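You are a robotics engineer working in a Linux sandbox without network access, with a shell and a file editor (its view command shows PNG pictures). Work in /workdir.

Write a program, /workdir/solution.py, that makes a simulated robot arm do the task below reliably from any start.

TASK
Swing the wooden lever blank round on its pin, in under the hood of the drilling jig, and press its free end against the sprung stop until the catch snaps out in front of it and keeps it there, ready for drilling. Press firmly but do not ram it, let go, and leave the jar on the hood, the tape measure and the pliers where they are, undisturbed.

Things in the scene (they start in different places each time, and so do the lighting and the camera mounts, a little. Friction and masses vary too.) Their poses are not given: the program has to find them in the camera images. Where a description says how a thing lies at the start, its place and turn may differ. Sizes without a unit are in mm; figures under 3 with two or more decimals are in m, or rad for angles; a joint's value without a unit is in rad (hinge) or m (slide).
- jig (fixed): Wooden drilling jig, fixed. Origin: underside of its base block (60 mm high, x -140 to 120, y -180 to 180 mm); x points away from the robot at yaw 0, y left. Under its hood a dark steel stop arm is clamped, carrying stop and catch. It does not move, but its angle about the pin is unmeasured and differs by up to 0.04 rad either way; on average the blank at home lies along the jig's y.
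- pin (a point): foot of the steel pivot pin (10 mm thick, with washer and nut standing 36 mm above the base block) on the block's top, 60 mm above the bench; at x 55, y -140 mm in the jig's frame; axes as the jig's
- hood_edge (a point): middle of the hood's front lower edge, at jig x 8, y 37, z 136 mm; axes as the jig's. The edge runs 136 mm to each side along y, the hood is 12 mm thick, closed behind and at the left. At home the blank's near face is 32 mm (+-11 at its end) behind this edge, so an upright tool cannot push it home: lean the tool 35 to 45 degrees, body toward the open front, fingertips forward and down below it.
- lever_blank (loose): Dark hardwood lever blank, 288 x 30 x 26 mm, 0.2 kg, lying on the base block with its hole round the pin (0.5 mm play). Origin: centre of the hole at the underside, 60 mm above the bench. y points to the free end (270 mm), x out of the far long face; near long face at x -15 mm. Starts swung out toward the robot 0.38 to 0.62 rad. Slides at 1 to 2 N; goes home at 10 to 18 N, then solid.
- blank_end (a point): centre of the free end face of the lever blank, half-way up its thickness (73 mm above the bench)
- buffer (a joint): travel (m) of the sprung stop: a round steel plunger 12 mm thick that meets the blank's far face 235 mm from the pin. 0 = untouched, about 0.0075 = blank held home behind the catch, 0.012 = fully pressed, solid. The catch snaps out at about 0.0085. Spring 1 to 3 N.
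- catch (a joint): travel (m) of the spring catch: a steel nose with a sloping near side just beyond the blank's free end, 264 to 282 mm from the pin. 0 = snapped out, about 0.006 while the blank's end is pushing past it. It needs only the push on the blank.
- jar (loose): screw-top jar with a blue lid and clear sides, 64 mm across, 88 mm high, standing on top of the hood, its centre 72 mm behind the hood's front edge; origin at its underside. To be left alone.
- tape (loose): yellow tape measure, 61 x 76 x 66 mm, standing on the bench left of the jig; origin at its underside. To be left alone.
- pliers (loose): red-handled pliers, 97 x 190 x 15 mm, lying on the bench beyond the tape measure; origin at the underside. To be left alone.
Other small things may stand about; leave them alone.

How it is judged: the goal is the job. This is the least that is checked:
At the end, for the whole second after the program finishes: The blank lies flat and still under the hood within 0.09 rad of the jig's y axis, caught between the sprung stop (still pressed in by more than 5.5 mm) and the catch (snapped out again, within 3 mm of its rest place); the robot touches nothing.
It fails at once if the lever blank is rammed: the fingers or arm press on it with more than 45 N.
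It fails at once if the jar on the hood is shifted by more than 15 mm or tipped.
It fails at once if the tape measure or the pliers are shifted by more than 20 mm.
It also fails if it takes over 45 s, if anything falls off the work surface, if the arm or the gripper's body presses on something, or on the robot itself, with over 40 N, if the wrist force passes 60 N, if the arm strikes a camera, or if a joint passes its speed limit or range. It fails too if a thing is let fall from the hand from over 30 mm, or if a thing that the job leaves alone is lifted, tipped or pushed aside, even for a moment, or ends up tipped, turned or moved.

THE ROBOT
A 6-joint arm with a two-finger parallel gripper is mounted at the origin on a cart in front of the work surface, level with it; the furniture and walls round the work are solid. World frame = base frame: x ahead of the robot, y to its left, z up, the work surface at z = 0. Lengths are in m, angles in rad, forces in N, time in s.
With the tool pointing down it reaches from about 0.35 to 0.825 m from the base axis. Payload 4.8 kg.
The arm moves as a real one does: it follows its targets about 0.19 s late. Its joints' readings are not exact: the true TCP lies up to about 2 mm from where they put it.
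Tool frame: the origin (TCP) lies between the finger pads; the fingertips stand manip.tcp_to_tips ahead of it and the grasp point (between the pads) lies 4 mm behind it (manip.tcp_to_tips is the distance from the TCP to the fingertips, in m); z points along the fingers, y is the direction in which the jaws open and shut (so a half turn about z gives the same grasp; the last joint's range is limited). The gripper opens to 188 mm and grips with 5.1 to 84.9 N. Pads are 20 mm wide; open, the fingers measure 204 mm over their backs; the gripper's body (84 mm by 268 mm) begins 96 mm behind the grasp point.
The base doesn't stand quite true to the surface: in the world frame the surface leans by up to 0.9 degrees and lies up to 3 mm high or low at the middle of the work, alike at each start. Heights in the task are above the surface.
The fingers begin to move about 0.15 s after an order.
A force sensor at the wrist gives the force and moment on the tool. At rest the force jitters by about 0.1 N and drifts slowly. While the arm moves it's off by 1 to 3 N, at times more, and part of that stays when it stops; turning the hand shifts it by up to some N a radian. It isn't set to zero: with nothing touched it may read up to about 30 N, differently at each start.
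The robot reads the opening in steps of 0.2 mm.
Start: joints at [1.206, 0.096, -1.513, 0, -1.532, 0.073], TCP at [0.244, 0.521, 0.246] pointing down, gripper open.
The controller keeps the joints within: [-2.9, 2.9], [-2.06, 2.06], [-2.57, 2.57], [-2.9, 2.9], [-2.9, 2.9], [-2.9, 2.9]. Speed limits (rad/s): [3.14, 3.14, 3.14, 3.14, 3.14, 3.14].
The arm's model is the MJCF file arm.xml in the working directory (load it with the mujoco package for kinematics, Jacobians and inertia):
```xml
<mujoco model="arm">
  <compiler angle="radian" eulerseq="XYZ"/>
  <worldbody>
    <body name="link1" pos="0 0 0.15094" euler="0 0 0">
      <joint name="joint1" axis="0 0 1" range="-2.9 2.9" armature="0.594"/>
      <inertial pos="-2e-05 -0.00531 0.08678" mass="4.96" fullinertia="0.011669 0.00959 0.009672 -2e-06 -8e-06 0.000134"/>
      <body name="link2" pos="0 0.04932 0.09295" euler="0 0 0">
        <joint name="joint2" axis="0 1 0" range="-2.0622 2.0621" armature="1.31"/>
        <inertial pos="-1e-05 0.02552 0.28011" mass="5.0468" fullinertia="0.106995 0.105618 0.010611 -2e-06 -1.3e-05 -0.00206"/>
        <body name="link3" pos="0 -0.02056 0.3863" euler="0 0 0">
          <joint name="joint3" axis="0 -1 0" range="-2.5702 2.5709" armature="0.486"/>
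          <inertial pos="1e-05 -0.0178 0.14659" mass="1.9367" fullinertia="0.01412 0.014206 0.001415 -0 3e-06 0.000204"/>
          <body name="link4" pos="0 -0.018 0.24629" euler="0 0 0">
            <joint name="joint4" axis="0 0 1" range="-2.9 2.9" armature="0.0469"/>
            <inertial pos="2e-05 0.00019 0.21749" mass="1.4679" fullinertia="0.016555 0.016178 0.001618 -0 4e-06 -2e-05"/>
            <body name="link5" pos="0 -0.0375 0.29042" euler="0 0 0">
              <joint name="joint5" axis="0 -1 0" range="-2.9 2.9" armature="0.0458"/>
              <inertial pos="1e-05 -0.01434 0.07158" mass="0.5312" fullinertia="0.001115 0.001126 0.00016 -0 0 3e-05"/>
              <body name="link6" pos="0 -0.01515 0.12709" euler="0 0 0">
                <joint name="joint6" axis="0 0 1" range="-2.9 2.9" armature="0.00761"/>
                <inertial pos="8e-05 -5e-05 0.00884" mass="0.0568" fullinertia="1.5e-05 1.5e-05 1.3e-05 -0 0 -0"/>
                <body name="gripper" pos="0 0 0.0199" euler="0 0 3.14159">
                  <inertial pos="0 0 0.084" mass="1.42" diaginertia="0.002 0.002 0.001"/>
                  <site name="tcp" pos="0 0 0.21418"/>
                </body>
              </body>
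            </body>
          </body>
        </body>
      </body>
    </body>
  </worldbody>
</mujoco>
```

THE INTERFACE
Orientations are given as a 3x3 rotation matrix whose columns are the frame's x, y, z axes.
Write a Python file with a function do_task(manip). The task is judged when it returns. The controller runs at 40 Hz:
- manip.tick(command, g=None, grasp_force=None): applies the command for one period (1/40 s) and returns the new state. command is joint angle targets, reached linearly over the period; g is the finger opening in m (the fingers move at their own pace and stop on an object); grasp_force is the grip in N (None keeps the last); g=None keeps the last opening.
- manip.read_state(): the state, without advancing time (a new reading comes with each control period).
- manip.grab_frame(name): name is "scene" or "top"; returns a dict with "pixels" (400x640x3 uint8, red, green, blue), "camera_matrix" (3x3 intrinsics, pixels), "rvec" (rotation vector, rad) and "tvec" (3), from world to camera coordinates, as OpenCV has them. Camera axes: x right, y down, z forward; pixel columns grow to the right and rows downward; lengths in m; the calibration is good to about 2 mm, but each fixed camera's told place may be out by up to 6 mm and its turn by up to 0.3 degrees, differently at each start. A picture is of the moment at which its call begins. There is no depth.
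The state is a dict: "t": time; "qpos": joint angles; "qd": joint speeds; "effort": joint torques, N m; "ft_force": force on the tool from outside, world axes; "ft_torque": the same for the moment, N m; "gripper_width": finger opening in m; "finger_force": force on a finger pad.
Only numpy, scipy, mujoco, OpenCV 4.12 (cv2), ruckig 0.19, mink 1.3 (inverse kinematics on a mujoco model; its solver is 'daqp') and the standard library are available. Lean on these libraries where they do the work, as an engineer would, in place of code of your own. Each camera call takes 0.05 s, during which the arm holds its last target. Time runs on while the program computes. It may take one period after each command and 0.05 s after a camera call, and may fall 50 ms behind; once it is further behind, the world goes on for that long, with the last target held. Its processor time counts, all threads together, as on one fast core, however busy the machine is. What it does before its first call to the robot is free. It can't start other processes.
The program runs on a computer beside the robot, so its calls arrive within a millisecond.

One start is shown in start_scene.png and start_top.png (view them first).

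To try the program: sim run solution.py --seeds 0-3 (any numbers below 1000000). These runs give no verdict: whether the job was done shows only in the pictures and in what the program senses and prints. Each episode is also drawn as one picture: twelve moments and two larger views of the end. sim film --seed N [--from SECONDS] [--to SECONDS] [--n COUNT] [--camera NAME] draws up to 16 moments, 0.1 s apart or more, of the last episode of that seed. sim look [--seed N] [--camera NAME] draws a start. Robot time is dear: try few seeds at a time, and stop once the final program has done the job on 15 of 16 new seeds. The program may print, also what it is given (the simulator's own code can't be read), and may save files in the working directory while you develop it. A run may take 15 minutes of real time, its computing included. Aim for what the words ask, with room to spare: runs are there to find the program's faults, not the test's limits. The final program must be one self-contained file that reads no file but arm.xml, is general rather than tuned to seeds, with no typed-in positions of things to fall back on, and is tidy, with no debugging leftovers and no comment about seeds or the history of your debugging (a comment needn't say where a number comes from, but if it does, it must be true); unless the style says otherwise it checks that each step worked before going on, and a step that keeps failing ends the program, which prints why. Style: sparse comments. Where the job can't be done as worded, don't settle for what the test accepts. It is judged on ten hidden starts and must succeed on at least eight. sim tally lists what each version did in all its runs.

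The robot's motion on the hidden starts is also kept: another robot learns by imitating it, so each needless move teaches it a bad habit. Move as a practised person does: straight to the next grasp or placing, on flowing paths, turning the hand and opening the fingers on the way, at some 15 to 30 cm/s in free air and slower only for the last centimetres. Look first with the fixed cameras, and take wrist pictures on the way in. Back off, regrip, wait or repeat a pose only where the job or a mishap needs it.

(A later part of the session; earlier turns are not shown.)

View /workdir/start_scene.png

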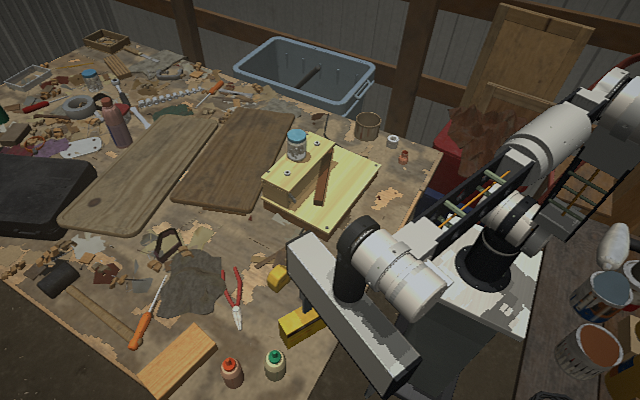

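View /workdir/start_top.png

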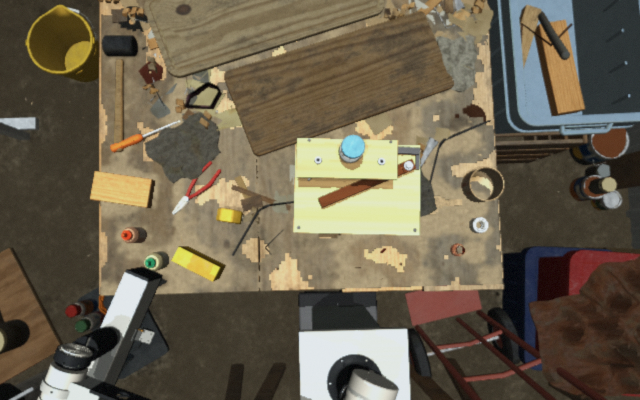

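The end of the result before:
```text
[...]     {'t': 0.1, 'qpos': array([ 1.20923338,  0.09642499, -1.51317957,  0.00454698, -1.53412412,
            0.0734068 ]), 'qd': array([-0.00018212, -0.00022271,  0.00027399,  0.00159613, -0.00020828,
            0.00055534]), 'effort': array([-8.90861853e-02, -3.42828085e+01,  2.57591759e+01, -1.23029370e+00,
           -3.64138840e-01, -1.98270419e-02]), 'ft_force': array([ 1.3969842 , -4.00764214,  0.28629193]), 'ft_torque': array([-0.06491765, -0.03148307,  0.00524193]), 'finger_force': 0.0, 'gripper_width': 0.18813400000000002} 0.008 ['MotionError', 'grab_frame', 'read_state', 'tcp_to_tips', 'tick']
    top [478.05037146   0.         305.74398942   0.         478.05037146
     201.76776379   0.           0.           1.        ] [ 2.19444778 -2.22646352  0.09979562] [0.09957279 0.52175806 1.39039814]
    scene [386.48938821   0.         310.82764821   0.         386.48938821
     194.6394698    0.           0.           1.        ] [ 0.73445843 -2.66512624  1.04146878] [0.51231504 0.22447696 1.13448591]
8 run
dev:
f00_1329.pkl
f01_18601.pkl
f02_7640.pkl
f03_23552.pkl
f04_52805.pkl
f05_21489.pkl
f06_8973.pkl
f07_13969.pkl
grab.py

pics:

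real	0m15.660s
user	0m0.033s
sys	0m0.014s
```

```bash
cd /workdir; cat > dev/m.py <<'E'
import cv2,pickle,glob,numpy as np
rows=[]
for f in sorted(glob.glob('dev/*.pkl')):
    d=pickle.load(open(f,'rb'))
    t=d['top']['pixels'][90:270,240:480,::-1]; s=d['scene']['pixels'][90:270,200:440,::-1]
    rows.append(cv2.resize(np.hstack([t,s]),None,fx=2,fy=2,interpolation=cv2.INTER_CUBIC))
    for n in ('top','scene'):
        R=cv2.Rodrigues(d[n]['rvec'])[0];print(n,-R.T@d[n]['tvec'],end=' ')
    print()
cv2.imwrite('/tmp/z.png',np.vstack([np.hstack(rows[i:i+2]) for i in range(0,8,2)]))
E
python dev/m.py
```

View /tmp/z.png

```text
top [0.4318043  0.12591427 1.44518644] scene [0.14716766 0.77570799 0.99571766] 
top [0.44699602 0.12544456 1.43993456] scene [0.15676781 0.78741922 0.99977446] 
top [0.44520385 0.13319443 1.41610126] scene [0.16793434 0.79434119 0.98940143] 
top [0.44547793 0.14392245 1.42049187] scene [0.15173489 0.77593526 0.98707094] 
top [0.4473553  0.13137242 1.41268964] scene [0.16338504 0.79832489 1.01107651] 
top [0.42990689 0.11309547 1.44395105] scene [0.16974607 0.80401989 1.01198164] 
top [0.42211625 0.13181125 1.44298329] scene [0.15865024 0.80360441 0.98802625] 
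top [0.44648614 0.14209202 1.41273252] scene [0.13777055 0.7825784  0.98412663]
```

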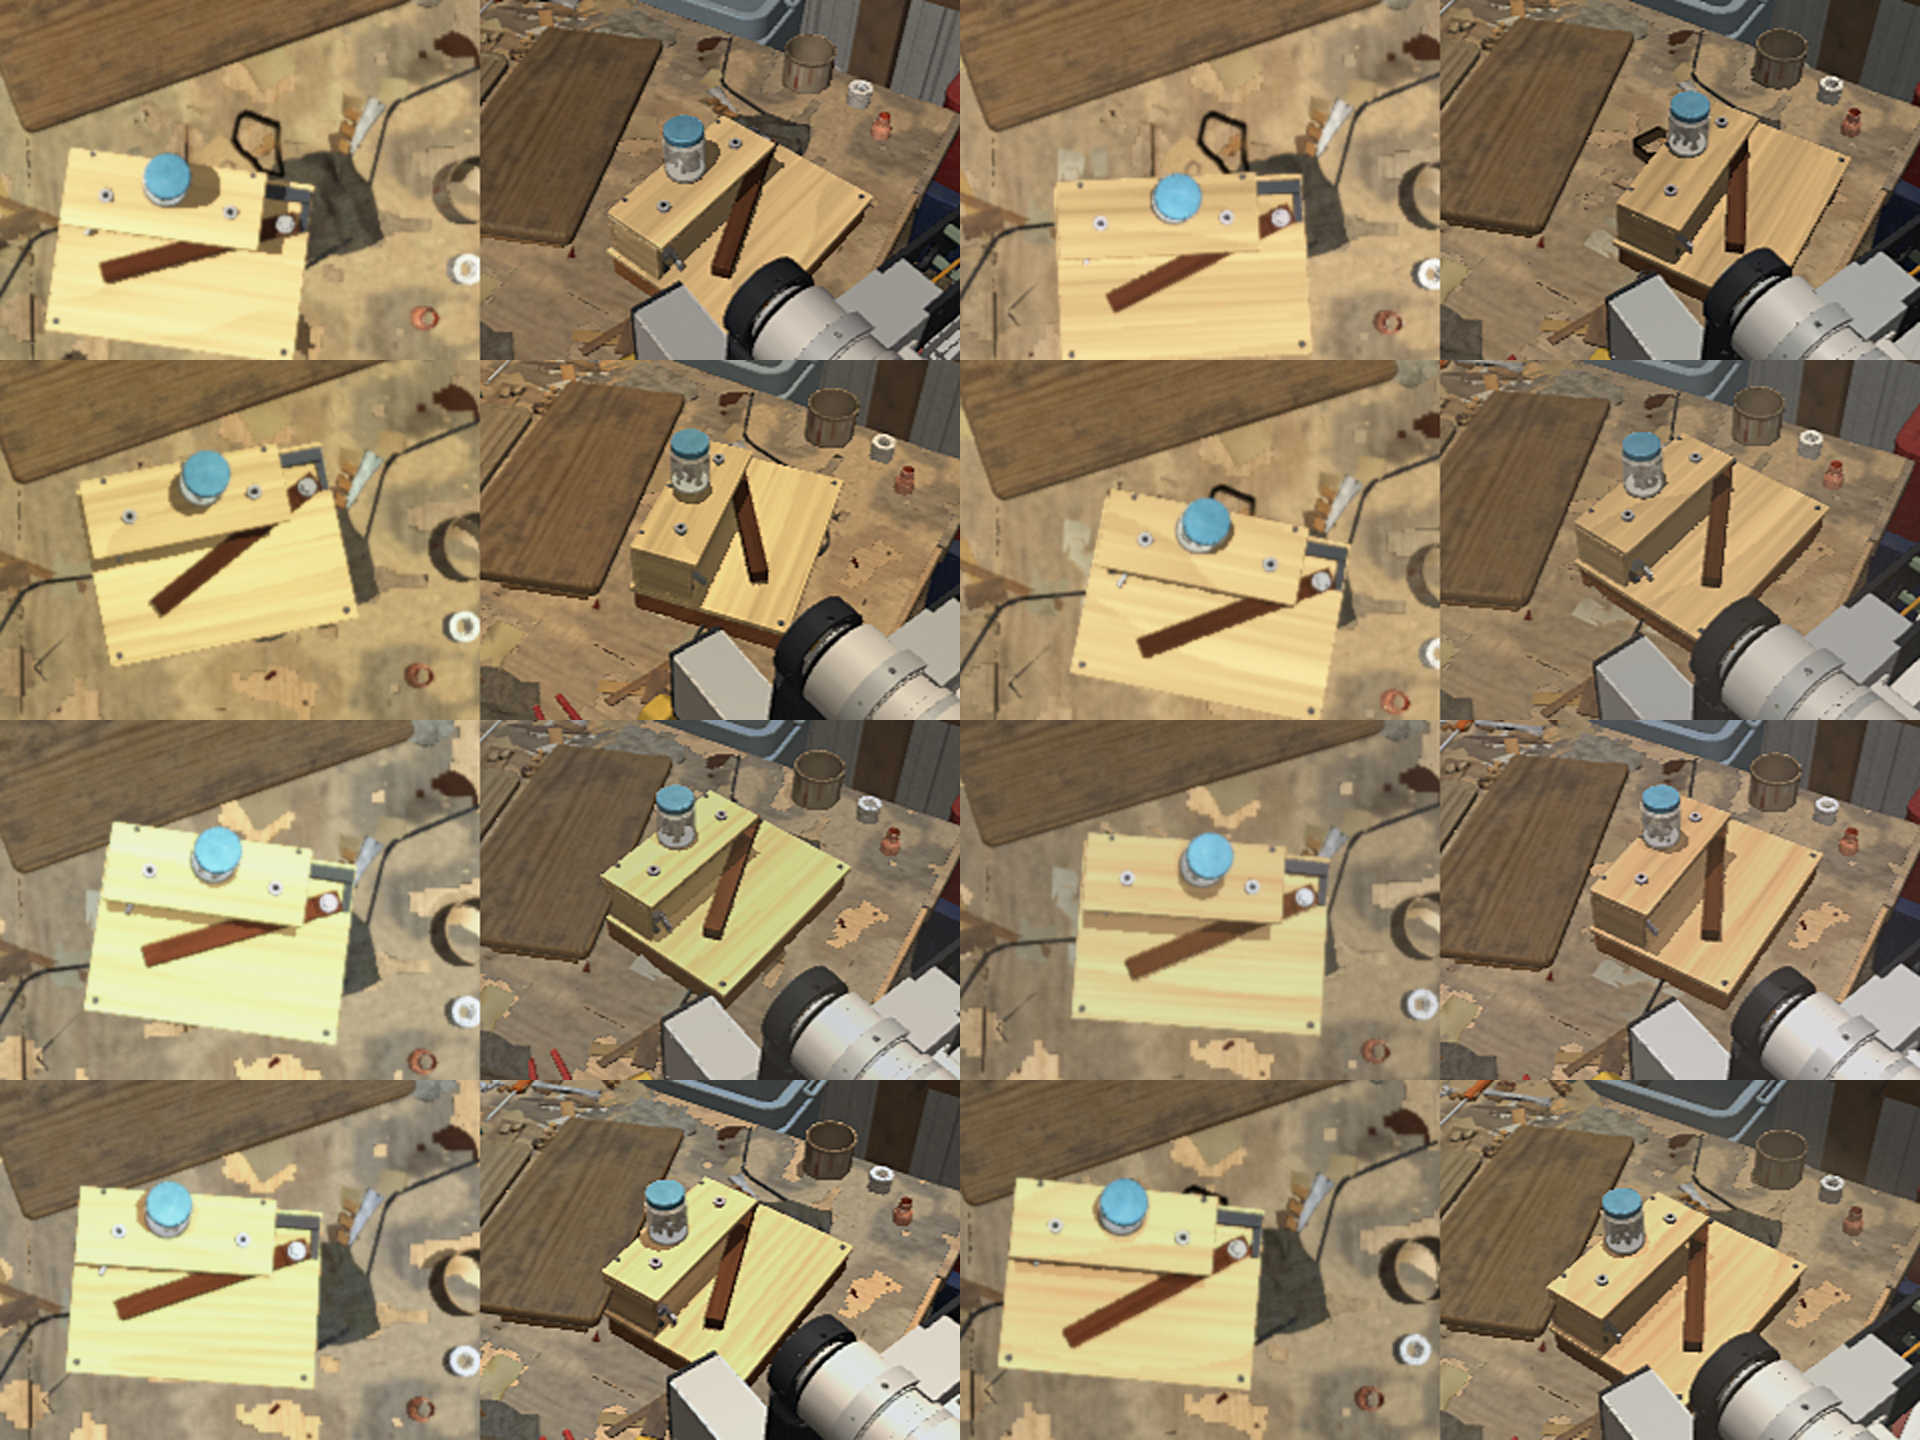

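```bash
cd /workdir; cat > dev/vis.py <<'E'
import cv2
import numpy as np
from scipy.ndimage import map_coordinates
from scipy.optimize import least_squares

BASE_TOP, BLANK_TOP, HOOD_TOP = 0.060, 0.086, 0.148
PIN = np.array([0.055, -0.140])
# Outline of the jig from above: end points in its frame, wood on the left, and height.
OUTLINE = [((-0.140, 0.180), (-0.140, -0.180), BASE_TOP),
           ((-0.140, -0.180), (0.020, -0.180), BASE_TOP),
           ((-0.020, 0.180), (-0.140, 0.180), BASE_TOP),
           ((0.120, -0.099), (0.120, 0.173), HOOD_TOP)]

def rot2(a):
    return np.array([[np.cos(a), -np.sin(a)], [np.sin(a), np.cos(a)]])

class View:
    def __init__(self, frame):
        self.grey = cv2.cvtColor(frame["pixels"], cv2.COLOR_RGB2GRAY).astype(np.float32)
        pose = np.column_stack([cv2.Rodrigues(np.asarray(frame["rvec"], float))[0], frame["tvec"]])
        self.P = frame["camera_matrix"] @ pose
    def px(self, xy, z):
        h = xy @ self.P[:, :2].T + np.multiply.outer(z, self.P[:, 2]) + self.P[:, 3]
        return h[...,:2]/h[...,2:]
    def sample(self, xy, z):
        p=self.px(xy,z)
        return map_coordinates(self.grey, [p[..., 1], p[..., 0]], order=1, mode="nearest")

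def outline_points(step):
    points, normals, heights = [], [], []
    for a, b, z in OUTLINE:
        a, b = np.array(a), np.array(b)
        length = np.linalg.norm(b - a)
        for s in np.arange(0.01, length - 0.005, step):
            points.append(a + (b - a) * s / length)
            normals.append(rot2(np.pi / 2) @ (b - a) / length)
            heights.append(z)
    return np.array(points), np.array(normals), np.array(heights)

def search_jig(view):
    cell, half = 0.005, 50
    xs, ys = np.arange(0.1, 1.1, cell), np.arange(-0.6, 0.6, cell)
    grid = np.stack(np.meshgrid(xs, ys, indexing="ij"), -1)
    planes = {z: cv2.GaussianBlur(view.sample(grid, z), (0, 0), 0.8) for z in (BASE_TOP, HOOD_TOP)}
    points, normals, heights = outline_points(0.025)
    nx, ny = len(xs) - 2 * half, len(ys) - 2 * half
    best = (-np.inf, None)
    for yaw in np.arange(-0.7, 0.71, 0.035):
        score = np.zeros((nx, ny), np.float32)
        for p, n, z in zip(points @ rot2(yaw).T, normals @ rot2(yaw).T, heights):
            (i, j), (k, l) = np.rint([(p + 0.007 * n) / cell + half, (p - 0.007 * n) / cell + half]).astype(int)
            score += np.clip(planes[z][i:i + nx, j:j + ny] - planes[z][k:k + nx, l:l + ny], -40, 40)
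        i, j = np.unravel_index(score.argmax(), score.shape)
        if score[i, j] > best[0]:
            best = (score[i, j], np.array([xs[i + half], ys[j + half], yaw]))
    return best[1]

def refine_jig(view, pose):
    points, normals, heights = outline_points(0.008)
    for reach in (0.012, 0.006):
        offsets = np.arange(-reach, reach, 0.0005)
        p, n = points @ rot2(pose[2]).T + pose[:2], normals @ rot2(pose[2]).T
        across = p[:, None] + offsets[:, None] * n[:, None]
        step = (view.sample(across + 0.002 * n[:, None], heights[:, None])
                - view.sample(across - 0.002 * n[:, None], heights[:, None]))
        seen = p + offsets[step.argmax(1), None] * n
        fit = least_squares(lambda v: ((points @ rot2(v[2]).T + v[:2] - seen) * n).sum(1),
                            pose, loss="cauchy", f_scale=0.001)
        pose = fit.x
    return pose, np.mean((abs(fit.fun) < 0.003) & (step.max(1) > 10)), fit.fun
E
cat > dev/t.py <<'E'
import sys,time,pickle,glob;sys.path.insert(0,'dev')
from vis import *
rows=[]
for f in sorted(glob.glob('dev/f*.pkl')):
    d=pickle.load(open(f,'rb'));v=View(d['top']);t=time.time()
    p0=search_jig(v);p,ok,r=refine_jig(v,p0)
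    s=View(d['scene']);ps,oks,_=refine_jig(s,p);ps,oks,_=refine_jig(s,ps)
    print(p0.round(3),p.round(4),round(ok,2),round(time.time()-t,2),(ps-p).round(4),round(oks,2),[round(np.median(x)*1e3,1) for x in (r[:44],r[44:63],r[63:77],r[77:])])
    g=np.stack(np.meshgrid(np.arange(0.16,-0.16,-0.001),np.arange(0.22,-0.22,-0.001),indexing='ij'),-1)@rot2(p[2]).T+p[:2]
    ims=[]
    for z in (0.06,0.148):
        m=v.px(g,z).astype(np.float32);im=cv2.remap(d['top']['pixels'][...,::-1],m[...,0],m[...,1],cv2.INTER_CUBIC)
        if z<.1: cv2.rectangle(im,(40,40),(400,300),(0,0,255),1)
        else: cv2.rectangle(im,(47,40),(319,152),(0,0,255),1)
        ims.append(im)
    rows.append(np.hstack(ims))
cv2.imwrite('/tmp/z.png',np.vstack([np.hstack(rows[i:i+2]) for i in range(0,8,2)]))
E
python dev/t.py
```

View /tmp/z.png

```text
[ 0.49   0.05  -0.175] [ 0.4893  0.0489 -0.1643] 0.75 0.09 [-0.0087  0.0125  0.0147] 0.55 [np.float64(0.0), np.float64(0.1), np.float64(0.2), np.float64(-4.5)]
[ 0.465 -0.015  0.035] [ 0.4684 -0.0113  0.0343] 0.75 0.06 [0.0039 0.002  0.0026] 0.55 [np.float64(-0.2), np.float64(0.0), np.float64(-0.0), np.float64(-4.6)]
[ 0.56  -0.005  0.175] [ 0.563  -0.0064  0.1826] 0.72 0.06 [ 0.0078 -0.0016  0.0005] 0.68 [np.float64(-0.5), np.float64(-0.5), np.float64(-1.1), np.float64(-5.1)]
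[ 0.515 -0.045 -0.21 ] [ 0.5217 -0.0413 -0.196 ] 0.7 0.07 [-0.0094 -0.0002 -0.0143] 0.62 [np.float64(-0.2), np.float64(-0.0), np.float64(-0.2), np.float64(-5.1)]
[ 0.565 -0.02  -0.175] [ 0.5663 -0.0204 -0.1714] 0.72 0.06 [ 0.005  -0.0042  0.0169] 0.67 [np.float64(-0.1), np.float64(-0.5), np.float64(-0.5), np.float64(-5.4)]
[ 0.545 -0.05  -0.035] [ 0.5475 -0.0507 -0.0466] 0.71 0.06 [0.0048 0.0018 0.0017] 0.75 [np.float64(-0.1), np.float64(0.3), np.float64(0.1), np.float64(-4.5)]
[ 0.56   0.02  -0.105] [ 0.5623  0.0221 -0.0875] 0.69 0.05 [ 0.0059 -0.0021  0.0112] 0.63 [np.float64(-0.0), np.float64(-0.4), np.float64(-0.9), np.float64(-5.0)]
[ 0.55   0.035 -0.105] [ 0.5542  0.0356 -0.1045] 0.72 0.06 [-0.0097  0.005   0.0095] 0.4 [np.float64(-0.1), np.float64(-0.5), np.float64(-0.5), np.float64(-5.0)]
```

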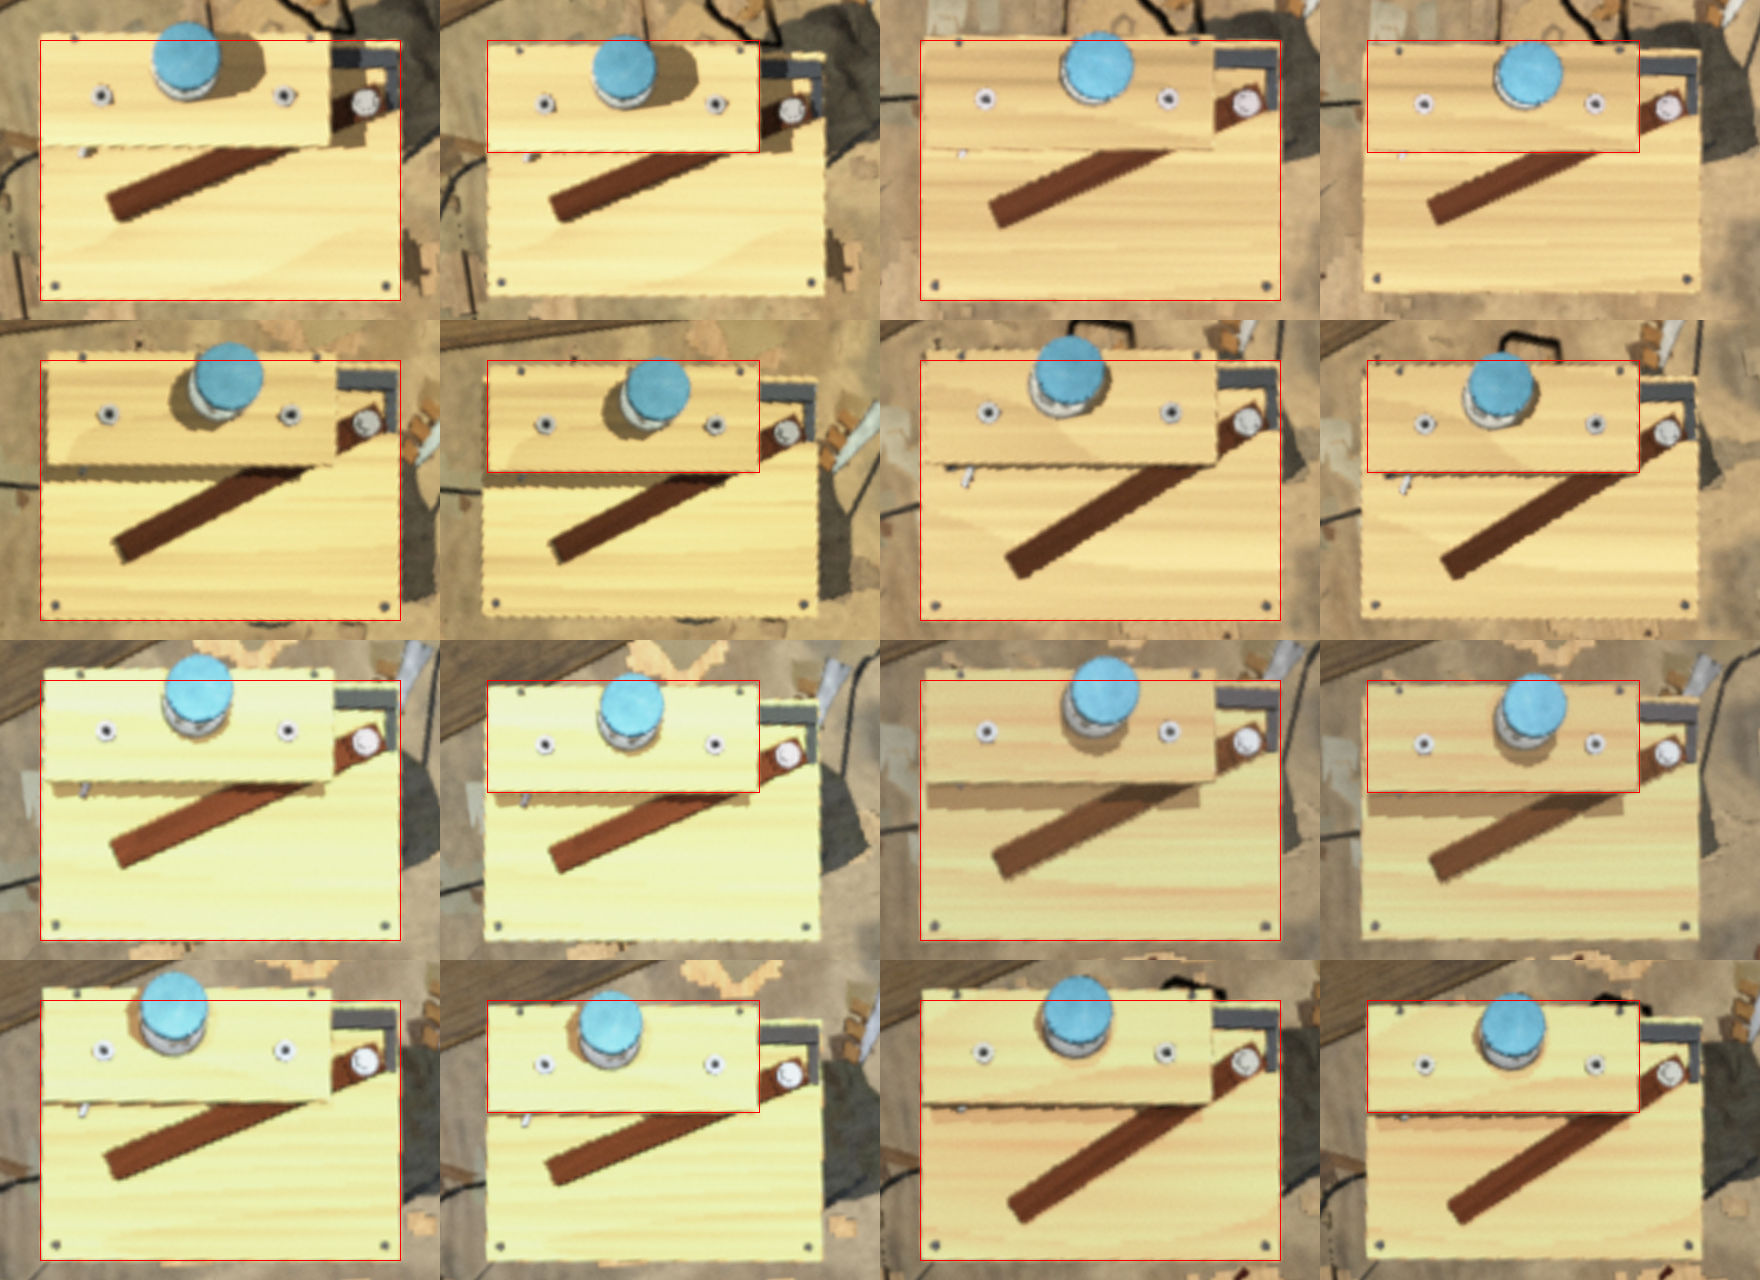

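```bash
cd /workdir; cat > dev/k.py <<'E'
import mujoco,numpy as np
from scipy.optimize import least_squares
from scipy.spatial.transform import Rotation as Ro
m=mujoco.MjModel.from_xml_path('arm.xml');d=mujoco.MjData(m)
def fk(q):
    d.qpos[:]=q;mujoco.mj_kinematics(m,d);return d.site_xpos[0].copy(),d.site_xmat[0].reshape(3,3).copy()
q0=np.array([1.206,0.096,-1.513,0,-1.532,0.073]);print(fk(q0))
def ik(p,R):
    f=lambda q:np.r_[fk(q)[0]-p,0.3*Ro.from_matrix(fk(q)[1]@R.T).as_rotvec()]
    return least_squares(f,[0.1,0,-2.3,0,-.3,0]).x
R0=fk(np.r_[0,q0[1:5],0])[1].round();print(R0)
np.set_printoptions(precision=2,suppress=True,linewidth=200)
for x,y,yaw in [(.468,-.011,.03),(.45,-.05,0),(.45,-.05,.2),(.45,.05,.2),(.45,-.05,-.2),(.45,.05,-.2),(.49,.05,-.16),(.52,0,0),(.57,0,0),(.57,-.05,.2)]:
  print(x,y,yaw)
  for lean in (42,):
    for psi in (0,-10,-20,-30,15):
        R=Ro.from_euler('ZY',[yaw+np.radians(psi),-np.radians(lean)]).as_matrix()@R0
        tip=np.array([x,y,0])+Ro.from_euler('z',yaw).apply([.028,.08,.073])
        print('  ',lean,psi,ik(tip-.008*R[:,2],R))
E
python dev/k.py; sim look --camera x
```

```text
(array([0.2437563 , 0.52087335, 0.24674205]), array([[ 4.23942190e-01,  9.05689227e-01,  2.11434508e-04],
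       [ 9.05689058e-01, -4.23942240e-01,  5.53654843e-04],
       [ 5.91075246e-04, -4.32237259e-05, -9.99999824e-01]]))
[[ 1.  0.  0.]
 [ 0. -1.  0.]
 [ 0.  0. -1.]]
0.468 -0.011 0.03
   42 0 [ 0.39 -0.71 -2.69 -0.5  -0.51  0.71]
   42 -10 [ 0.5  -0.63 -2.66 -0.76 -0.62  1.17]
   42 -20 [ 0.59 -0.51 -2.6  -0.88 -0.76  1.49]
   42 -30 [ 0.66 -0.37 -2.52 -0.91 -0.89  1.71]
   42 15 [ 0.16 -0.69 -2.61  0.19 -0.5  -0.27]
0.45 -0.05 0
   42 0 [ 0.29 -0.82 -2.73 -0.38 -0.55  0.55]
   42 -10 [ 0.42 -0.75 -2.72 -0.68 -0.64  1.04]
   42 -20 [ 0.53 -0.62 -2.67 -0.83 -0.77  1.4 ]
   42 -30 [ 0.6  -0.48 -2.59 -0.89 -0.89  1.66]
   42 15 [ 0.02 -0.77 -2.64  0.3  -0.57 -0.43]
0.45 -0.05 0.2
   42 0 [ 0.12 -0.9  -2.72  0.09 -0.59 -0.14]
   42 -10 [ 0.31 -0.92 -2.77 -0.33 -0.61  0.49]
   42 -20 [ 0.45 -0.85 -2.76 -0.64 -0.69  0.99]
   42 -30 [ 0.56 -0.71 -2.71 -0.81 -0.8   1.36]
   42 15 [-0.18 -0.72 -2.59  0.63 -0.75 -1.  ]
0.45 0.05 0.2
   42 0 [ 0.53 -0.81 -2.73 -0.42 -0.56  0.61]
   42 -10 [ 0.65 -0.73 -2.71 -0.71 -0.65  1.09]
   42 -20 [ 0.75 -0.6  -2.66 -0.85 -0.78  1.43]
   42 -30 [ 0.82 -0.45 -2.57 -0.89 -0.9   1.68]
   42 15 [ 0.27 -0.77 -2.65  0.25 -0.56 -0.36]
0.45 -0.05 -0.2
   42 0 [ 0.39 -0.67 -2.68 -0.71 -0.61  1.08]
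   42 -10 [ 0.49 -0.55 -2.63 -0.86 -0.74  1.42]
   42 -20 [ 0.56 -0.42 -2.55 -0.9  -0.87  1.67]
   42 -30 [ 0.61 -0.28 -2.45 -0.89 -0.99  1.85]
   42 15 [ 0.2  -0.75 -2.68 -0.19 -0.49  0.27]
0.45 0.05 -0.2
   42 0 [ 0.67 -0.48 -2.59 -0.89 -0.72  1.47]
   42 -10 [ 0.74 -0.35 -2.5  -0.92 -0.86  1.7 ]
   42 -20 [ 0.79 -0.22 -2.4  -0.9  -0.98  1.86]
   42 -30 [ 0.81 -0.1  -2.29 -0.85 -1.1   1.99]
   42 15 [ 0.53 -0.63 -2.66 -0.64 -0.53  0.93]
0.49 0.05 -0.16
   42 0 [ 0.59 -0.38 -2.52 -0.9  -0.62  1.4 ]
   42 -10 [ 0.66 -0.28 -2.45 -0.94 -0.77  1.63]
   42 -20 [ 0.71 -0.16 -2.35 -0.93 -0.91  1.81]
   42 -30 [ 0.74 -0.05 -2.25 -0.88 -1.03  1.94]
   42 15 [ 0.45 -0.49 -2.57 -0.59 -0.42  0.8 ]
0.52 0 0
   42 0 [ 0.36 -0.45 -2.55 -0.63 -0.42  0.86]
   42 -10 [ 0.45 -0.39 -2.53 -0.86 -0.55  1.28]
   42 -20 [ 0.54 -0.3  -2.46 -0.94 -0.7   1.55]
   42 -30 [ 0.6  -0.19 -2.37 -0.94 -0.84  1.74]
   42 15 [ 0.19 -0.46 -2.49  0.13 -0.39 -0.18]
0.57 0 0
   42 0 [ 0.31 -0.28 -2.43 -0.64 -0.35  0.85]
   42 -10 [ 0.39 -0.23 -2.41 -0.89 -0.48  1.28]
   42 -20 [ 0.47 -0.16 -2.35 -0.97 -0.64  1.53]
   42 -30 [ 0.53 -0.06 -2.27 -0.96 -0.79  1.71]
   42 15 [ 0.16 -0.28 -2.36  0.21 -0.35 -0.27]
0.57 -0.05 0.2
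   42 0 [ 0.07 -0.35 -2.4   0.23 -0.37 -0.31]
   42 -10 [ 0.2  -0.36 -2.47 -0.36 -0.33  0.47]
   42 -20 [ 0.29 -0.33 -2.48 -0.77 -0.42  1.05]
   42 -30 [ 0.37 -0.27 -2.44 -0.93 -0.56  1.4 ]
   42 15 [-0.13 -0.26 -2.29  0.73 -0.6  -1.1 ]
refused: cameras: scene, top
```

```bash
cd /workdir; (cat dev/vis.py; cat <<'E'
import mujoco,pickle
from scipy.spatial.transform import Rotation as Ro
m=mujoco.MjModel.from_xml_path('arm.xml');d=mujoco.MjData(m)
def fk(q):
    d.qpos[:]=q;mujoco.mj_kinematics(m,d);return d.site_xpos[0].copy(),d.site_xmat[0].reshape(3,3).copy()
def ik(p,R,q):
    q=np.array(q,float);J=np.zeros((6,6))
    for _ in range(30):
        a,B=fk(q);e=np.r_[p-a,Ro.from_matrix(R@B.T).as_rotvec()]
        if abs(e).max()<1e-6:break
        mujoco.mj_comPos(m,d);mujoco.mj_jacSite(m,d,J[:3],J[3:],0)
        dq=np.linalg.solve(J.T@J+1e-5*np.eye(6),J.T@e);q+=dq*min(1,.3/abs(dq).max())
    return q
R0=np.diag([1.,-1,-1])
def do_task(manip):
    pose,_,_=refine_jig(*(lambda v:(v,search_jig(v)))(View(manip.grab_frame('top'))))
    print(pose)
    cur=[manip.read_state()['qpos']];log=[];fr=[]
    def tick(q):
        s=manip.tick(q,g=0.0);cur[0]=q;log.append(np.r_[s['t'],fk(q)[0],fk(s['qpos'])[0],s['ft_force']]);return s
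    def go(q,T,w=0.4):
        a=cur[0]
        for u in np.linspace(0,1,int(T*40)): tick(a+(q-a)*u*u*(3-2*u))
        for _ in range(int(w*40)): s=tick(q)
        return s
    Rh=Ro.from_euler('y',-np.pi/2).as_matrix()@R0
    q=ik(np.array([.62,.13,.85]),Rh,[.2,-.5,-1.8,0,-.3,0]);print(q)
    go(q,2.5);fr.append([manip.grab_frame(n) for n in('top','scene')]+[fk(manip.read_state()['qpos'])])
    q=q.copy();q[5]+=np.pi/2*(1 if q[5]<0 else -1)
    go(q,1.2);fr.append([manip.grab_frame(n) for n in('top','scene')]+[fk(manip.read_state()['qpos'])])
    q=np.array([0,0,-1.8,0,-1.3,0]);T=2.5
    for xy in ([-.12,.15],[-.12,-.14],[-.045,-.12]):
        p=np.r_[pose[:2]+rot2(pose[2])@xy,0.10];R=Ro.from_euler('z',pose[2]).as_matrix()@R0
        q=ik(p+[0,0,.03],R,q);go(q,T,.01+1/40);T=1.2;p[2]=.08;q=ik(p,R,q);f0=go(q,.7)['ft_force']
        while p[2]>.058:
            p[2]-=.006/40;q=ik(p,R,q);s=tick(q)
            if s['ft_force'][2]-f0[2]>4:break
        z=fk(s['qpos'])[0]
        for _ in range(20): s=tick(q)
        print(xy,'touch',z,'cmd',p,'after',fk(s['qpos'])[0],s['ft_force']-f0,s['gripper_width'])
        print((np.array(log[-40::2])[:,[3,6,9]]*[1e3,1e3,1]-[0,0,f0[2]]).round(2).T)
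        p[2]=.13;q=ik(p,R,q);go(q,.6,.03)
    pickle.dump((fr,np.array(log)),open('dev/survey.p','wb'))
E
) > dev/survey.py; sim run dev/survey.py --seeds 4
```

```text
seed 4: ran (24.57 s)
  peaks (forces smoothed over 0.04 s; joint_speed as a share of its limit): {'wrist_N': 9.93, 'joint_speed': 0.62}
  printed:
    [ 0.56626787 -0.02044879 -0.17141849]
    [ 0.53367102 -0.48497731 -1.62234397 -0.9528551  -0.67399529  0.83263261]
    [-0.12, 0.15] touch [0.47363293 0.14781547 0.06625925] cmd [0.47361364 0.1478224  0.0647    ] after [0.47364053 0.14782012 0.06619426] [-3.32365799 -0.63020698  9.32691038] 0.000436
    [[ 6.755e+01  6.725e+01  6.695e+01  6.665e+01  6.635e+01  6.605e+01
       6.575e+01  6.545e+01  6.515e+01  6.485e+01  6.470e+01  6.470e+01
       6.470e+01  6.470e+01  6.470e+01  6.470e+01  6.470e+01  6.470e+01
       6.470e+01  6.470e+01]
     [ 6.860e+01  6.830e+01  6.800e+01  6.770e+01  6.740e+01  6.710e+01
       6.680e+01  6.650e+01  6.631e+01  6.628e+01  6.625e+01  6.622e+01
       6.621e+01  6.620e+01  6.620e+01  6.620e+01  6.620e+01  6.620e+01
       6.620e+01  6.620e+01]
     [ 1.600e-01  2.900e-01  4.400e-01  1.800e-01  6.000e-02  1.800e-01
      -1.700e-01  1.200e-01  1.640e+00  3.350e+00  5.320e+00  6.990e+00
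       8.250e+00  8.600e+00  8.850e+00  8.760e+00  9.010e+00  9.180e+00
       8.950e+00  9.110e+00]]
    [-0.12, -0.14] touch [ 0.4241497  -0.13797656  0.06923174] cmd [ 0.42414538 -0.1379273   0.0677    ] after [ 0.42416912 -0.13799299  0.06916764] [-2.821103    1.33039484  9.56050956] 0.000436
    [[ 7.055e+01  7.025e+01  6.995e+01  6.965e+01  6.935e+01  6.905e+01
       6.875e+01  6.845e+01  6.815e+01  6.785e+01  6.770e+01  6.770e+01
       6.770e+01  6.770e+01  6.770e+01  6.770e+01  6.770e+01  6.770e+01
       6.770e+01  6.770e+01]
     [ 7.160e+01  7.130e+01  7.100e+01  7.070e+01  7.040e+01  7.010e+01
       6.980e+01  6.950e+01  6.927e+01  6.925e+01  6.922e+01  6.919e+01
       6.918e+01  6.917e+01  6.917e+01  6.917e+01  6.917e+01  6.917e+01
       6.917e+01  6.917e+01]
     [-1.000e-02  3.000e-02 -1.000e-02  1.500e-01  5.300e-01 -1.100e-01
      -1.100e-01 -1.000e-01  1.660e+00  3.620e+00  5.190e+00  7.530e+00
       8.370e+00  8.940e+00  9.130e+00  9.430e+00  9.610e+00  9.410e+00
       9.500e+00  9.470e+00]]
    [-0.045, -0.12] touch [ 0.5014433  -0.13110109  0.06828678] cmd [ 0.50145777 -0.13101394  0.06635   ] after [ 0.50145355 -0.13110834  0.0682179 ] [-1.22631907  1.44219684  9.7747188 ] 0.000436
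    [[69.2  68.9  68.6  68.3  68.   67.7  67.4  67.1  66.8  66.5  66.35 66.35
      66.35 66.35 66.35 66.35 66.35 66.35 66.35 66.35]
     [70.26 69.96 69.65 69.36 69.06 68.76 68.45 68.36 68.32 68.29 68.27 68.24
      68.22 68.22 68.22 68.22 68.21 68.21 68.21 68.21]
     [ 0.51  0.54  0.56  0.41  0.32  0.52  0.6   1.55  2.66  3.85  5.14  8.05
       8.86  9.56 10.07  9.8   9.78  9.9  10.15 10.15]]
seed 4 drawn, picture: /workdir/pics/film_9_4.png
1 run
```

```bash
cd /workdir; cat > dev/s.py <<'E'
import sys,pickle;sys.path.insert(0,'dev')
from vis import *
fr,log=pickle.load(open('dev/survey.p','rb'))
ims=[]
for k,(t,s,(p,R)) in enumerate(fr):
    v=View(t)
    g=np.stack(np.meshgrid(p[0]+np.arange(0.04,-0.26,-0.0004),p[1]+np.arange(0.16,-0.16,-0.0004),indexing='ij'),-1)
    m=v.px(g,p[2]).astype(np.float32);im=cv2.remap(t['pixels'][...,::-1],m[...,0],m[...,1],cv2.INTER_CUBIC)
    for i in range(0,750,50): cv2.line(im,(0,i),(20,i),(0,0,255))
    for i in range(0,800,50): cv2.line(im,(i,0),(i,20),(0,0,255))
    ims.append(np.vstack([im,cv2.resize(s['pixels'][...,::-1],(800,500))]))
cv2.imwrite('/tmp/z.png',np.hstack(ims))
E
python dev/s.py
```

View /tmp/z.png

View /workdir/pics/film_9_4.png

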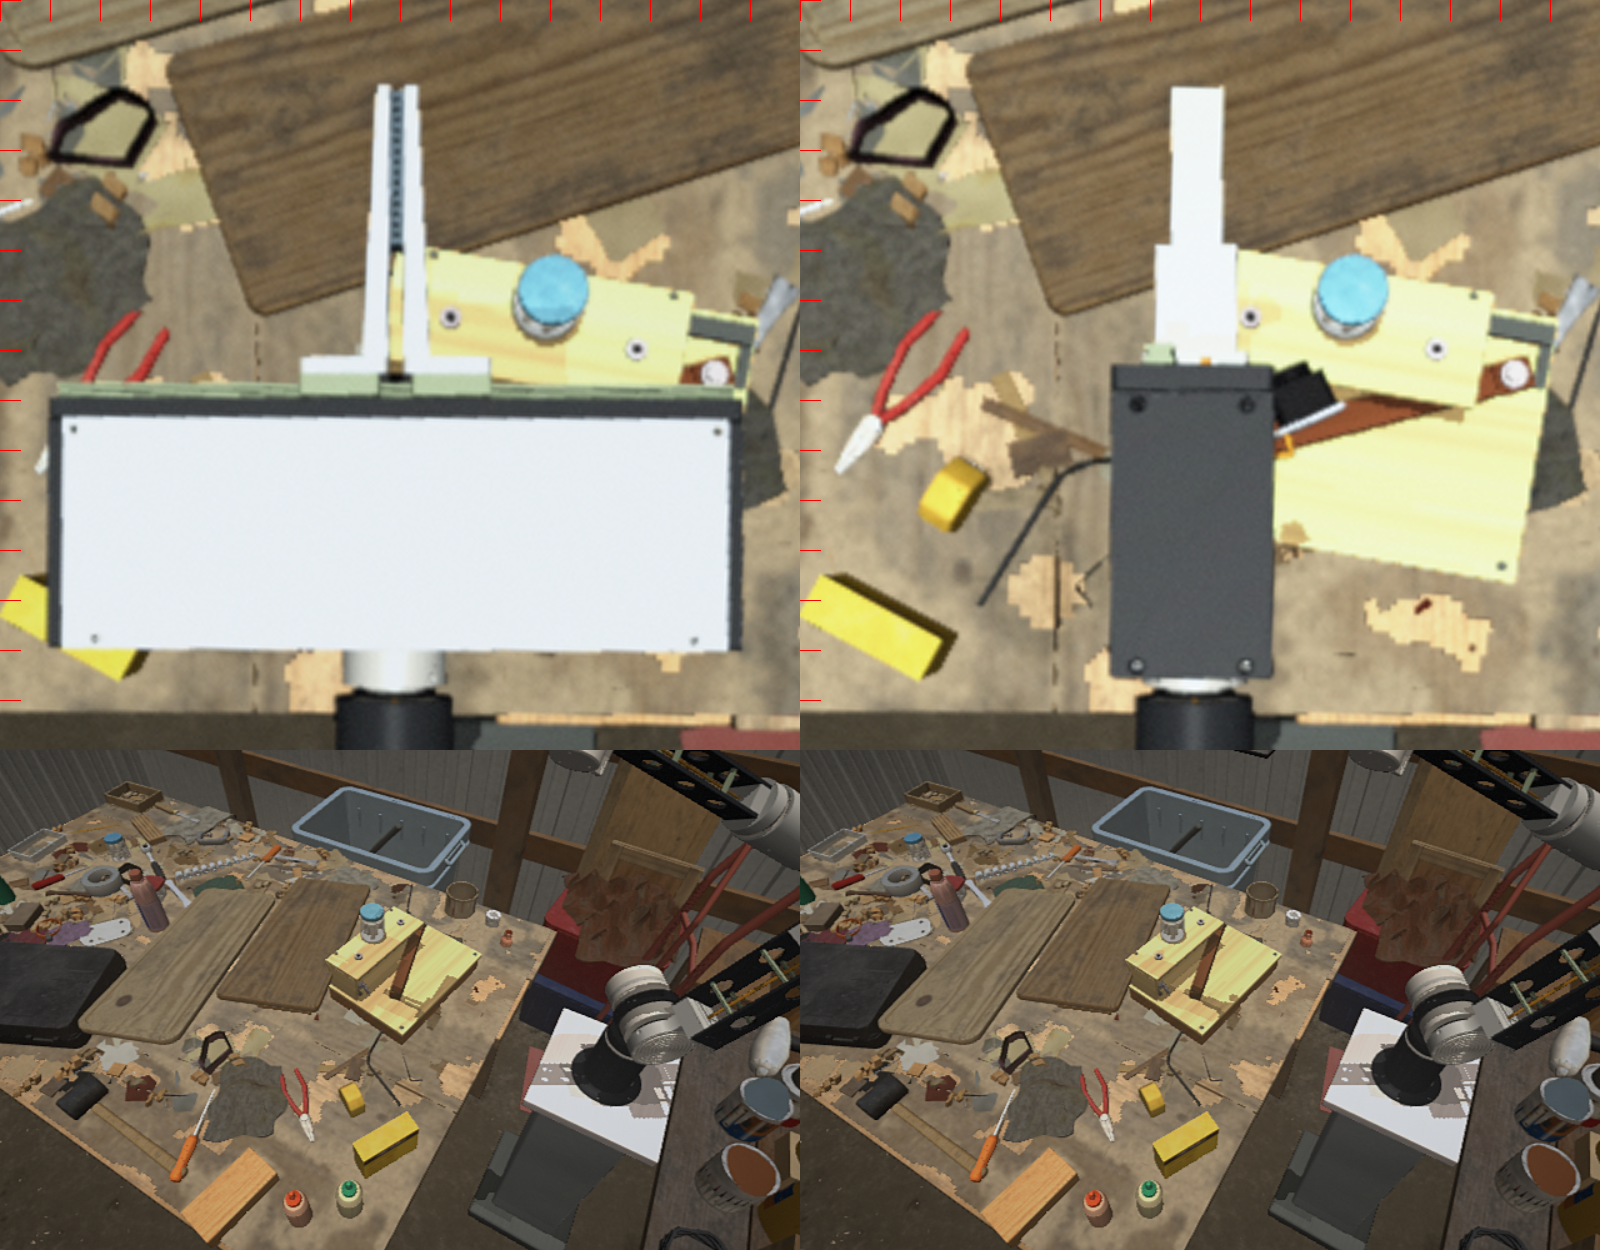

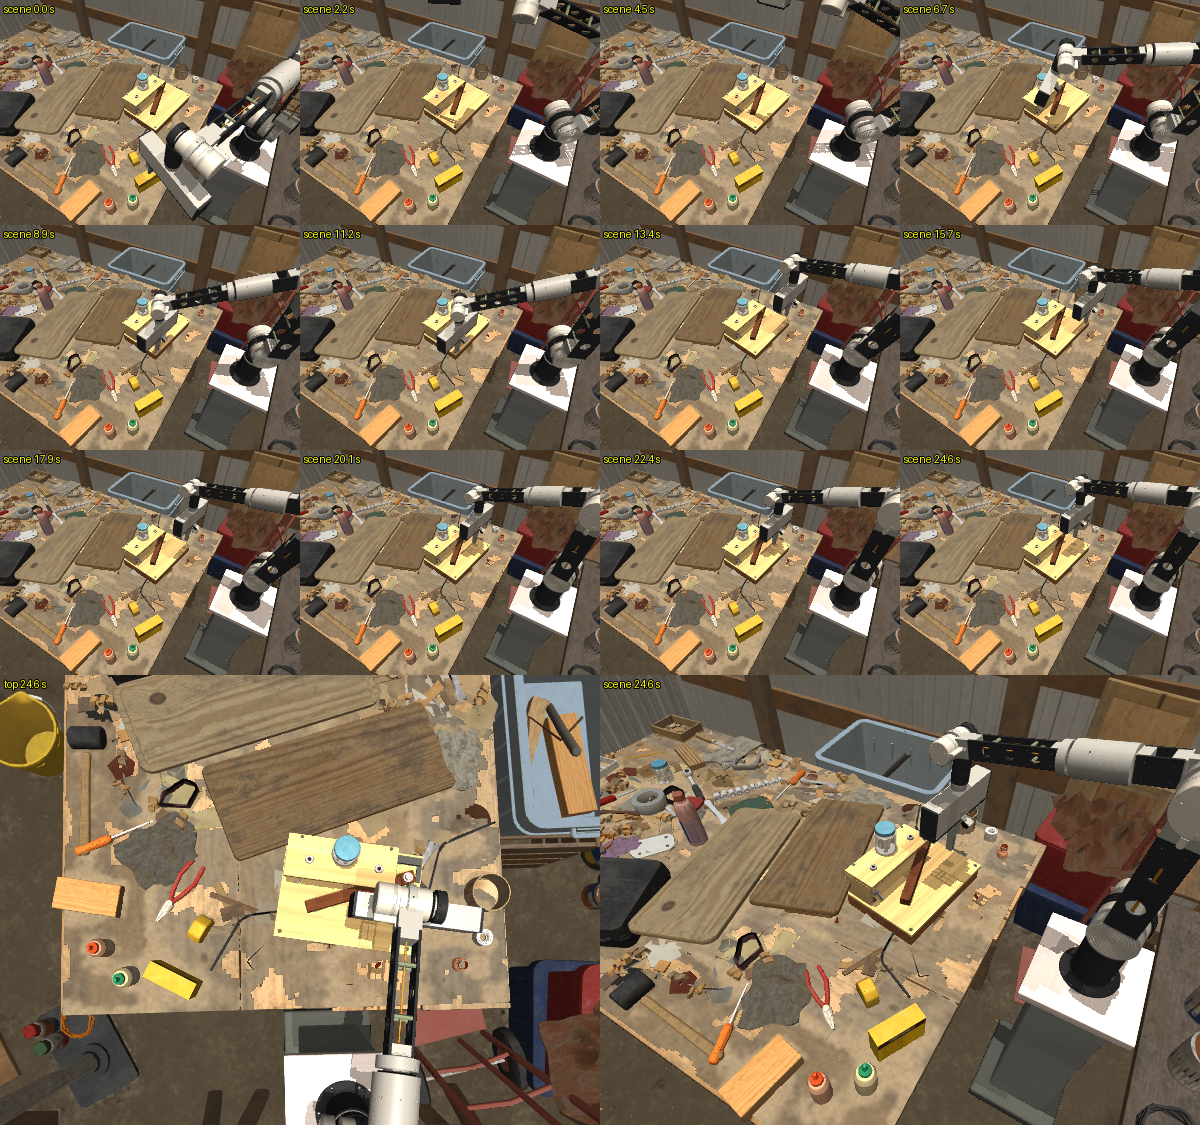

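```bash
cd /workdir; cat > dev/clear.py <<'E'
import mujoco,numpy as np
from scipy.optimize import least_squares,minimize
from scipy.spatial.transform import Rotation as Ro
m=mujoco.MjModel.from_xml_path('arm.xml');d=mujoco.MjData(m)
def fk(q):
    d.qpos[:]=q;mujoco.mj_kinematics(m,d);return d.site_xpos[0].copy(),d.site_xmat[0].reshape(3,3).copy()
def ik(p,R,q):
    q=np.array(q,float);J=np.zeros((6,6))
    for _ in range(60):
        a,B=fk(q);e=np.r_[p-a,Ro.from_matrix(R@B.T).as_rotvec()]
        if abs(e).max()<1e-9:break
        mujoco.mj_comPos(m,d);mujoco.mj_jacSite(m,d,J[:3],J[3:],0)
        dq=np.linalg.solve(J.T@J+1e-7*np.eye(6),J.T@e);q+=dq*min(1,.3/abs(dq).max())
    return q
R0=np.diag([1.,-1,-1])
def box(x0,x1,hy,a0,a1,hy1=None):
    hy1=hy1 or hy
    c=np.array([[x,s*h,-a] for x in(x0,x1) for s in(-1,1) for a,h in((a0,hy),(a1,hy1))]);P=[]
    for i in range(8):
        for b in (1,2,4):
            if not i&b:P.append(np.linspace(c[i],c[i|b],int(np.linalg.norm(c[i]-c[i|b])/.001)+2))
    return np.vstack(P)
FING=np.vstack([box(-.01,.01,.008,0,.063,.011),box(-.016,.016,.011,.063,.108,.0135)])
BODY=np.vstack([box(-.017,.017,.038,.108,.12),box(-.026,.026,.134,.114,.22),box(-.06,-.026,.025,.11,.15)])
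def dbox(P,lo,hi):
    e=np.maximum(np.array(lo)-P,P-np.array(hi));return (np.linalg.norm(np.maximum(e,0),axis=1)+np.minimum(e.max(1),0)).min()
def clear(tip,R):
    F=tip+FING@R.T;B=tip+BODY@R.T
    h=lambda P:min(dbox(P,[.008,-.099,.136],[.12,.173,.148]),dbox(P,[.008,.161,.06],[.12,.173,.148]))
    return h(F),min(h(B),dbox(B,[.04,-.08,.14],[.07,.13,.156]),dbox(B,[-.14,-.18,0],[.12,.18,.086])),dbox(B,[.048,-.03,.148],[.112,.095,.236])
def orient(th,side,spin):
    return Ro.from_euler('YXZ',np.radians([-th,side,spin])).as_matrix()@R0
def place(R,r,a):
    C=np.array([[x,y,0] for x in(-.01,.01) for y in(-.008,.008)])@R.T
    return np.array([.04+r*a-C[:,0].max(),-.14+r,.064-C[:,2].min()])
if __name__=='__main__':
  np.set_printoptions(precision=2,suppress=True,linewidth=200)
  for x,y,yaw in [(.468,-.011,.03),(.46,-.05,0),(.46,-.05,.2),(.46,0,.2),(.46,.05,.2),(.46,-.05,-.2),(.46,0,-.2),(.46,.05,-.2),(.46,.05,0),(.49,0,0),(.52,0,0),(.55,0,0)]:
   for s0 in(-15,15):
    Z=Ro.from_euler('z',yaw).as_matrix()
    def ev(v):
        R=orient(*v[:3]);tip=place(R,v[3]/1e3*4,.057);q=ik(np.r_[x,y,0]+Z@(tip-.008*R[:,2]),Z@R,[.1,-.5,-2.4,0,-.5,0])
        return np.array(clear(tip,R))*1e3,q
    def con(v):
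        c,q=ev(v);return [c[0]-v[4],c[1]-10,c[2]-22,(q[2]+2.54)*100]
    o=minimize(lambda v:-v[4]+.001*(v[1]**2+v[2]**2),[43,s0,0,50,0],method='SLSQP',bounds=[(30,45),(-40,40),(-45,45),(45,58),(-50,50)],constraints={'type':'ineq','fun':con},options=dict(eps=1e-2,maxiter=40))
    print((x,y,yaw),o.x[:4]*[1,1,1,4],*ev(o.x))
E
time python dev/clear.py
```

```text
(0.468, -0.011, 0.03) [ 45.   -22.04  -0.06 228.8 ] [ 3.08 10.   68.23] [ 0.71 -0.29 -2.54 -1.12 -0.9   1.59]
(0.468, -0.011, 0.03) [ 45.    15.93  -4.86 180.  ] [ 3.69 10.   59.12] [-0.2  -0.57 -2.54  0.82 -0.61 -0.82]
(0.46, -0.05, 0) [ 38.36 -17.48  -0.78 232.  ] [-2.98 10.   56.53] [ 0.56 -0.41 -2.54 -0.9  -0.81  1.26]
(0.46, -0.05, 0) [ 45.    15.14  -4.01 180.  ] [ 3.92 10.   59.18] [-0.31 -0.57 -2.54  0.84 -0.66 -0.9 ]
(0.46, -0.05, 0.2) [ 31.24 -10.69   1.92 209.71] [-5.93 14.71 40.63] [ 0.32 -0.58 -2.54 -0.39 -0.69  0.38]
(0.46, -0.05, 0.2) [ 45.   8.   0. 180.] [ 5.03 17.61 61.36] [-0.3  -0.59 -2.54  0.8  -0.69 -1.06]
(0.46, 0, 0.2) [ 33.39 -15.25   5.11 222.63] [-5.61 10.3  44.21] [ 0.58 -0.49 -2.54 -0.69 -0.77  0.8 ]
(0.46, 0, 0.2) [ 45.    12.36  -0.9  180.  ] [ 4.78 10.   59.16] [-0.21 -0.58 -2.54  0.83 -0.69 -1.01]
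(0.46, 0.05, 0.2) [ 39.59 -18.33  -0.06 232.  ] [-1.88 10.   58.69] [ 0.79 -0.39 -2.54 -0.95 -0.83  1.32]
(0.46, 0.05, 0.2) [ 45.    15.79  -4.71 180.  ] [ 3.73 10.   59.14] [-0.1  -0.57 -2.54  0.85 -0.66 -0.89]
(0.46, -0.05, -0.2) [ 45.   -16.55   0.01 210.18] [ 3.84 10.   63.8 ] [ 0.55 -0.32 -2.54 -1.08 -0.86  1.59]
(0.46, -0.05, -0.2) [ 40.36  17.01  -9.72 180.  ] [-1.62  9.99 54.17] [-0.17 -0.59 -2.54  0.55 -0.55 -0.29]
(0.46, 0, -0.2) [ 45.   -13.79  -0.05 192.05] [ 4.56 10.   61.7 ] [ 0.61 -0.33 -2.54 -1.06 -0.86  1.61]
(0.46, 0, -0.2) [ 37.52  17.44 -12.3  182.5 ] [-4.3   9.93 50.56] [ 0.02 -0.6  -2.54  0.33 -0.52  0.1 ]
(0.46, 0.05, -0.2) [ 45.    -9.84   0.   180.  ] [ 5.04 14.93 62.  ] [ 0.67 -0.34 -2.54 -1.04 -0.84  1.63]
(0.46, 0.05, -0.2) [ 45.    -9.84   0.   180.  ] [ 5.04 14.93 62.  ] [ 0.67 -0.34 -2.54 -1.04 -0.84  1.63]
(0.46, 0.05, 0) [ 45.   -16.03   0.03 207.32] [ 3.93 10.   63.39] [ 0.76 -0.32 -2.54 -1.08 -0.86  1.59]
(0.46, 0.05, 0) [ 39.96  17.06 -10.07 180.  ] [-1.89 10.   53.7 ] [ 0.06 -0.59 -2.54  0.52 -0.54 -0.23]
(0.49, 0, 0) [ 45.   -16.88   0.03 211.74] [ 3.76 10.   64.05] [ 0.6  -0.32 -2.54 -1.12 -0.76  1.52]
(0.49, 0, 0) [ 45.    12.12  -0.48 180.  ] [ 4.9  10.   59.05] [-0.01 -0.54 -2.54  0.56 -0.42 -0.53]
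(0.52, 0, 0) [ 45.   -13.16   0.04 185.96] [ 4.79 10.   61.24] [ 0.43 -0.33 -2.54 -1.13 -0.58  1.4 ]
(0.52, 0, 0) [ 45.     5.12  -0.02 180.  ] [ 5.05 19.04 63.32] [ 0.16 -0.46 -2.54 -0.09 -0.27  0.21]
(0.55, 0, 0) [ 45.    -8.92  -0.03 180.  ] [ 5.04 16.64 62.4 ] [ 0.32 -0.29 -2.5  -1.09 -0.43  1.3 ]
(0.55, 0, 0) [ 45.     1.34  -0.03 180.  ] [ 5.03 20.12 66.05] [ 0.2  -0.34 -2.5  -0.52 -0.23  0.65]

real	0m17.085s
user	0m17.475s
sys	0m0.092s
```

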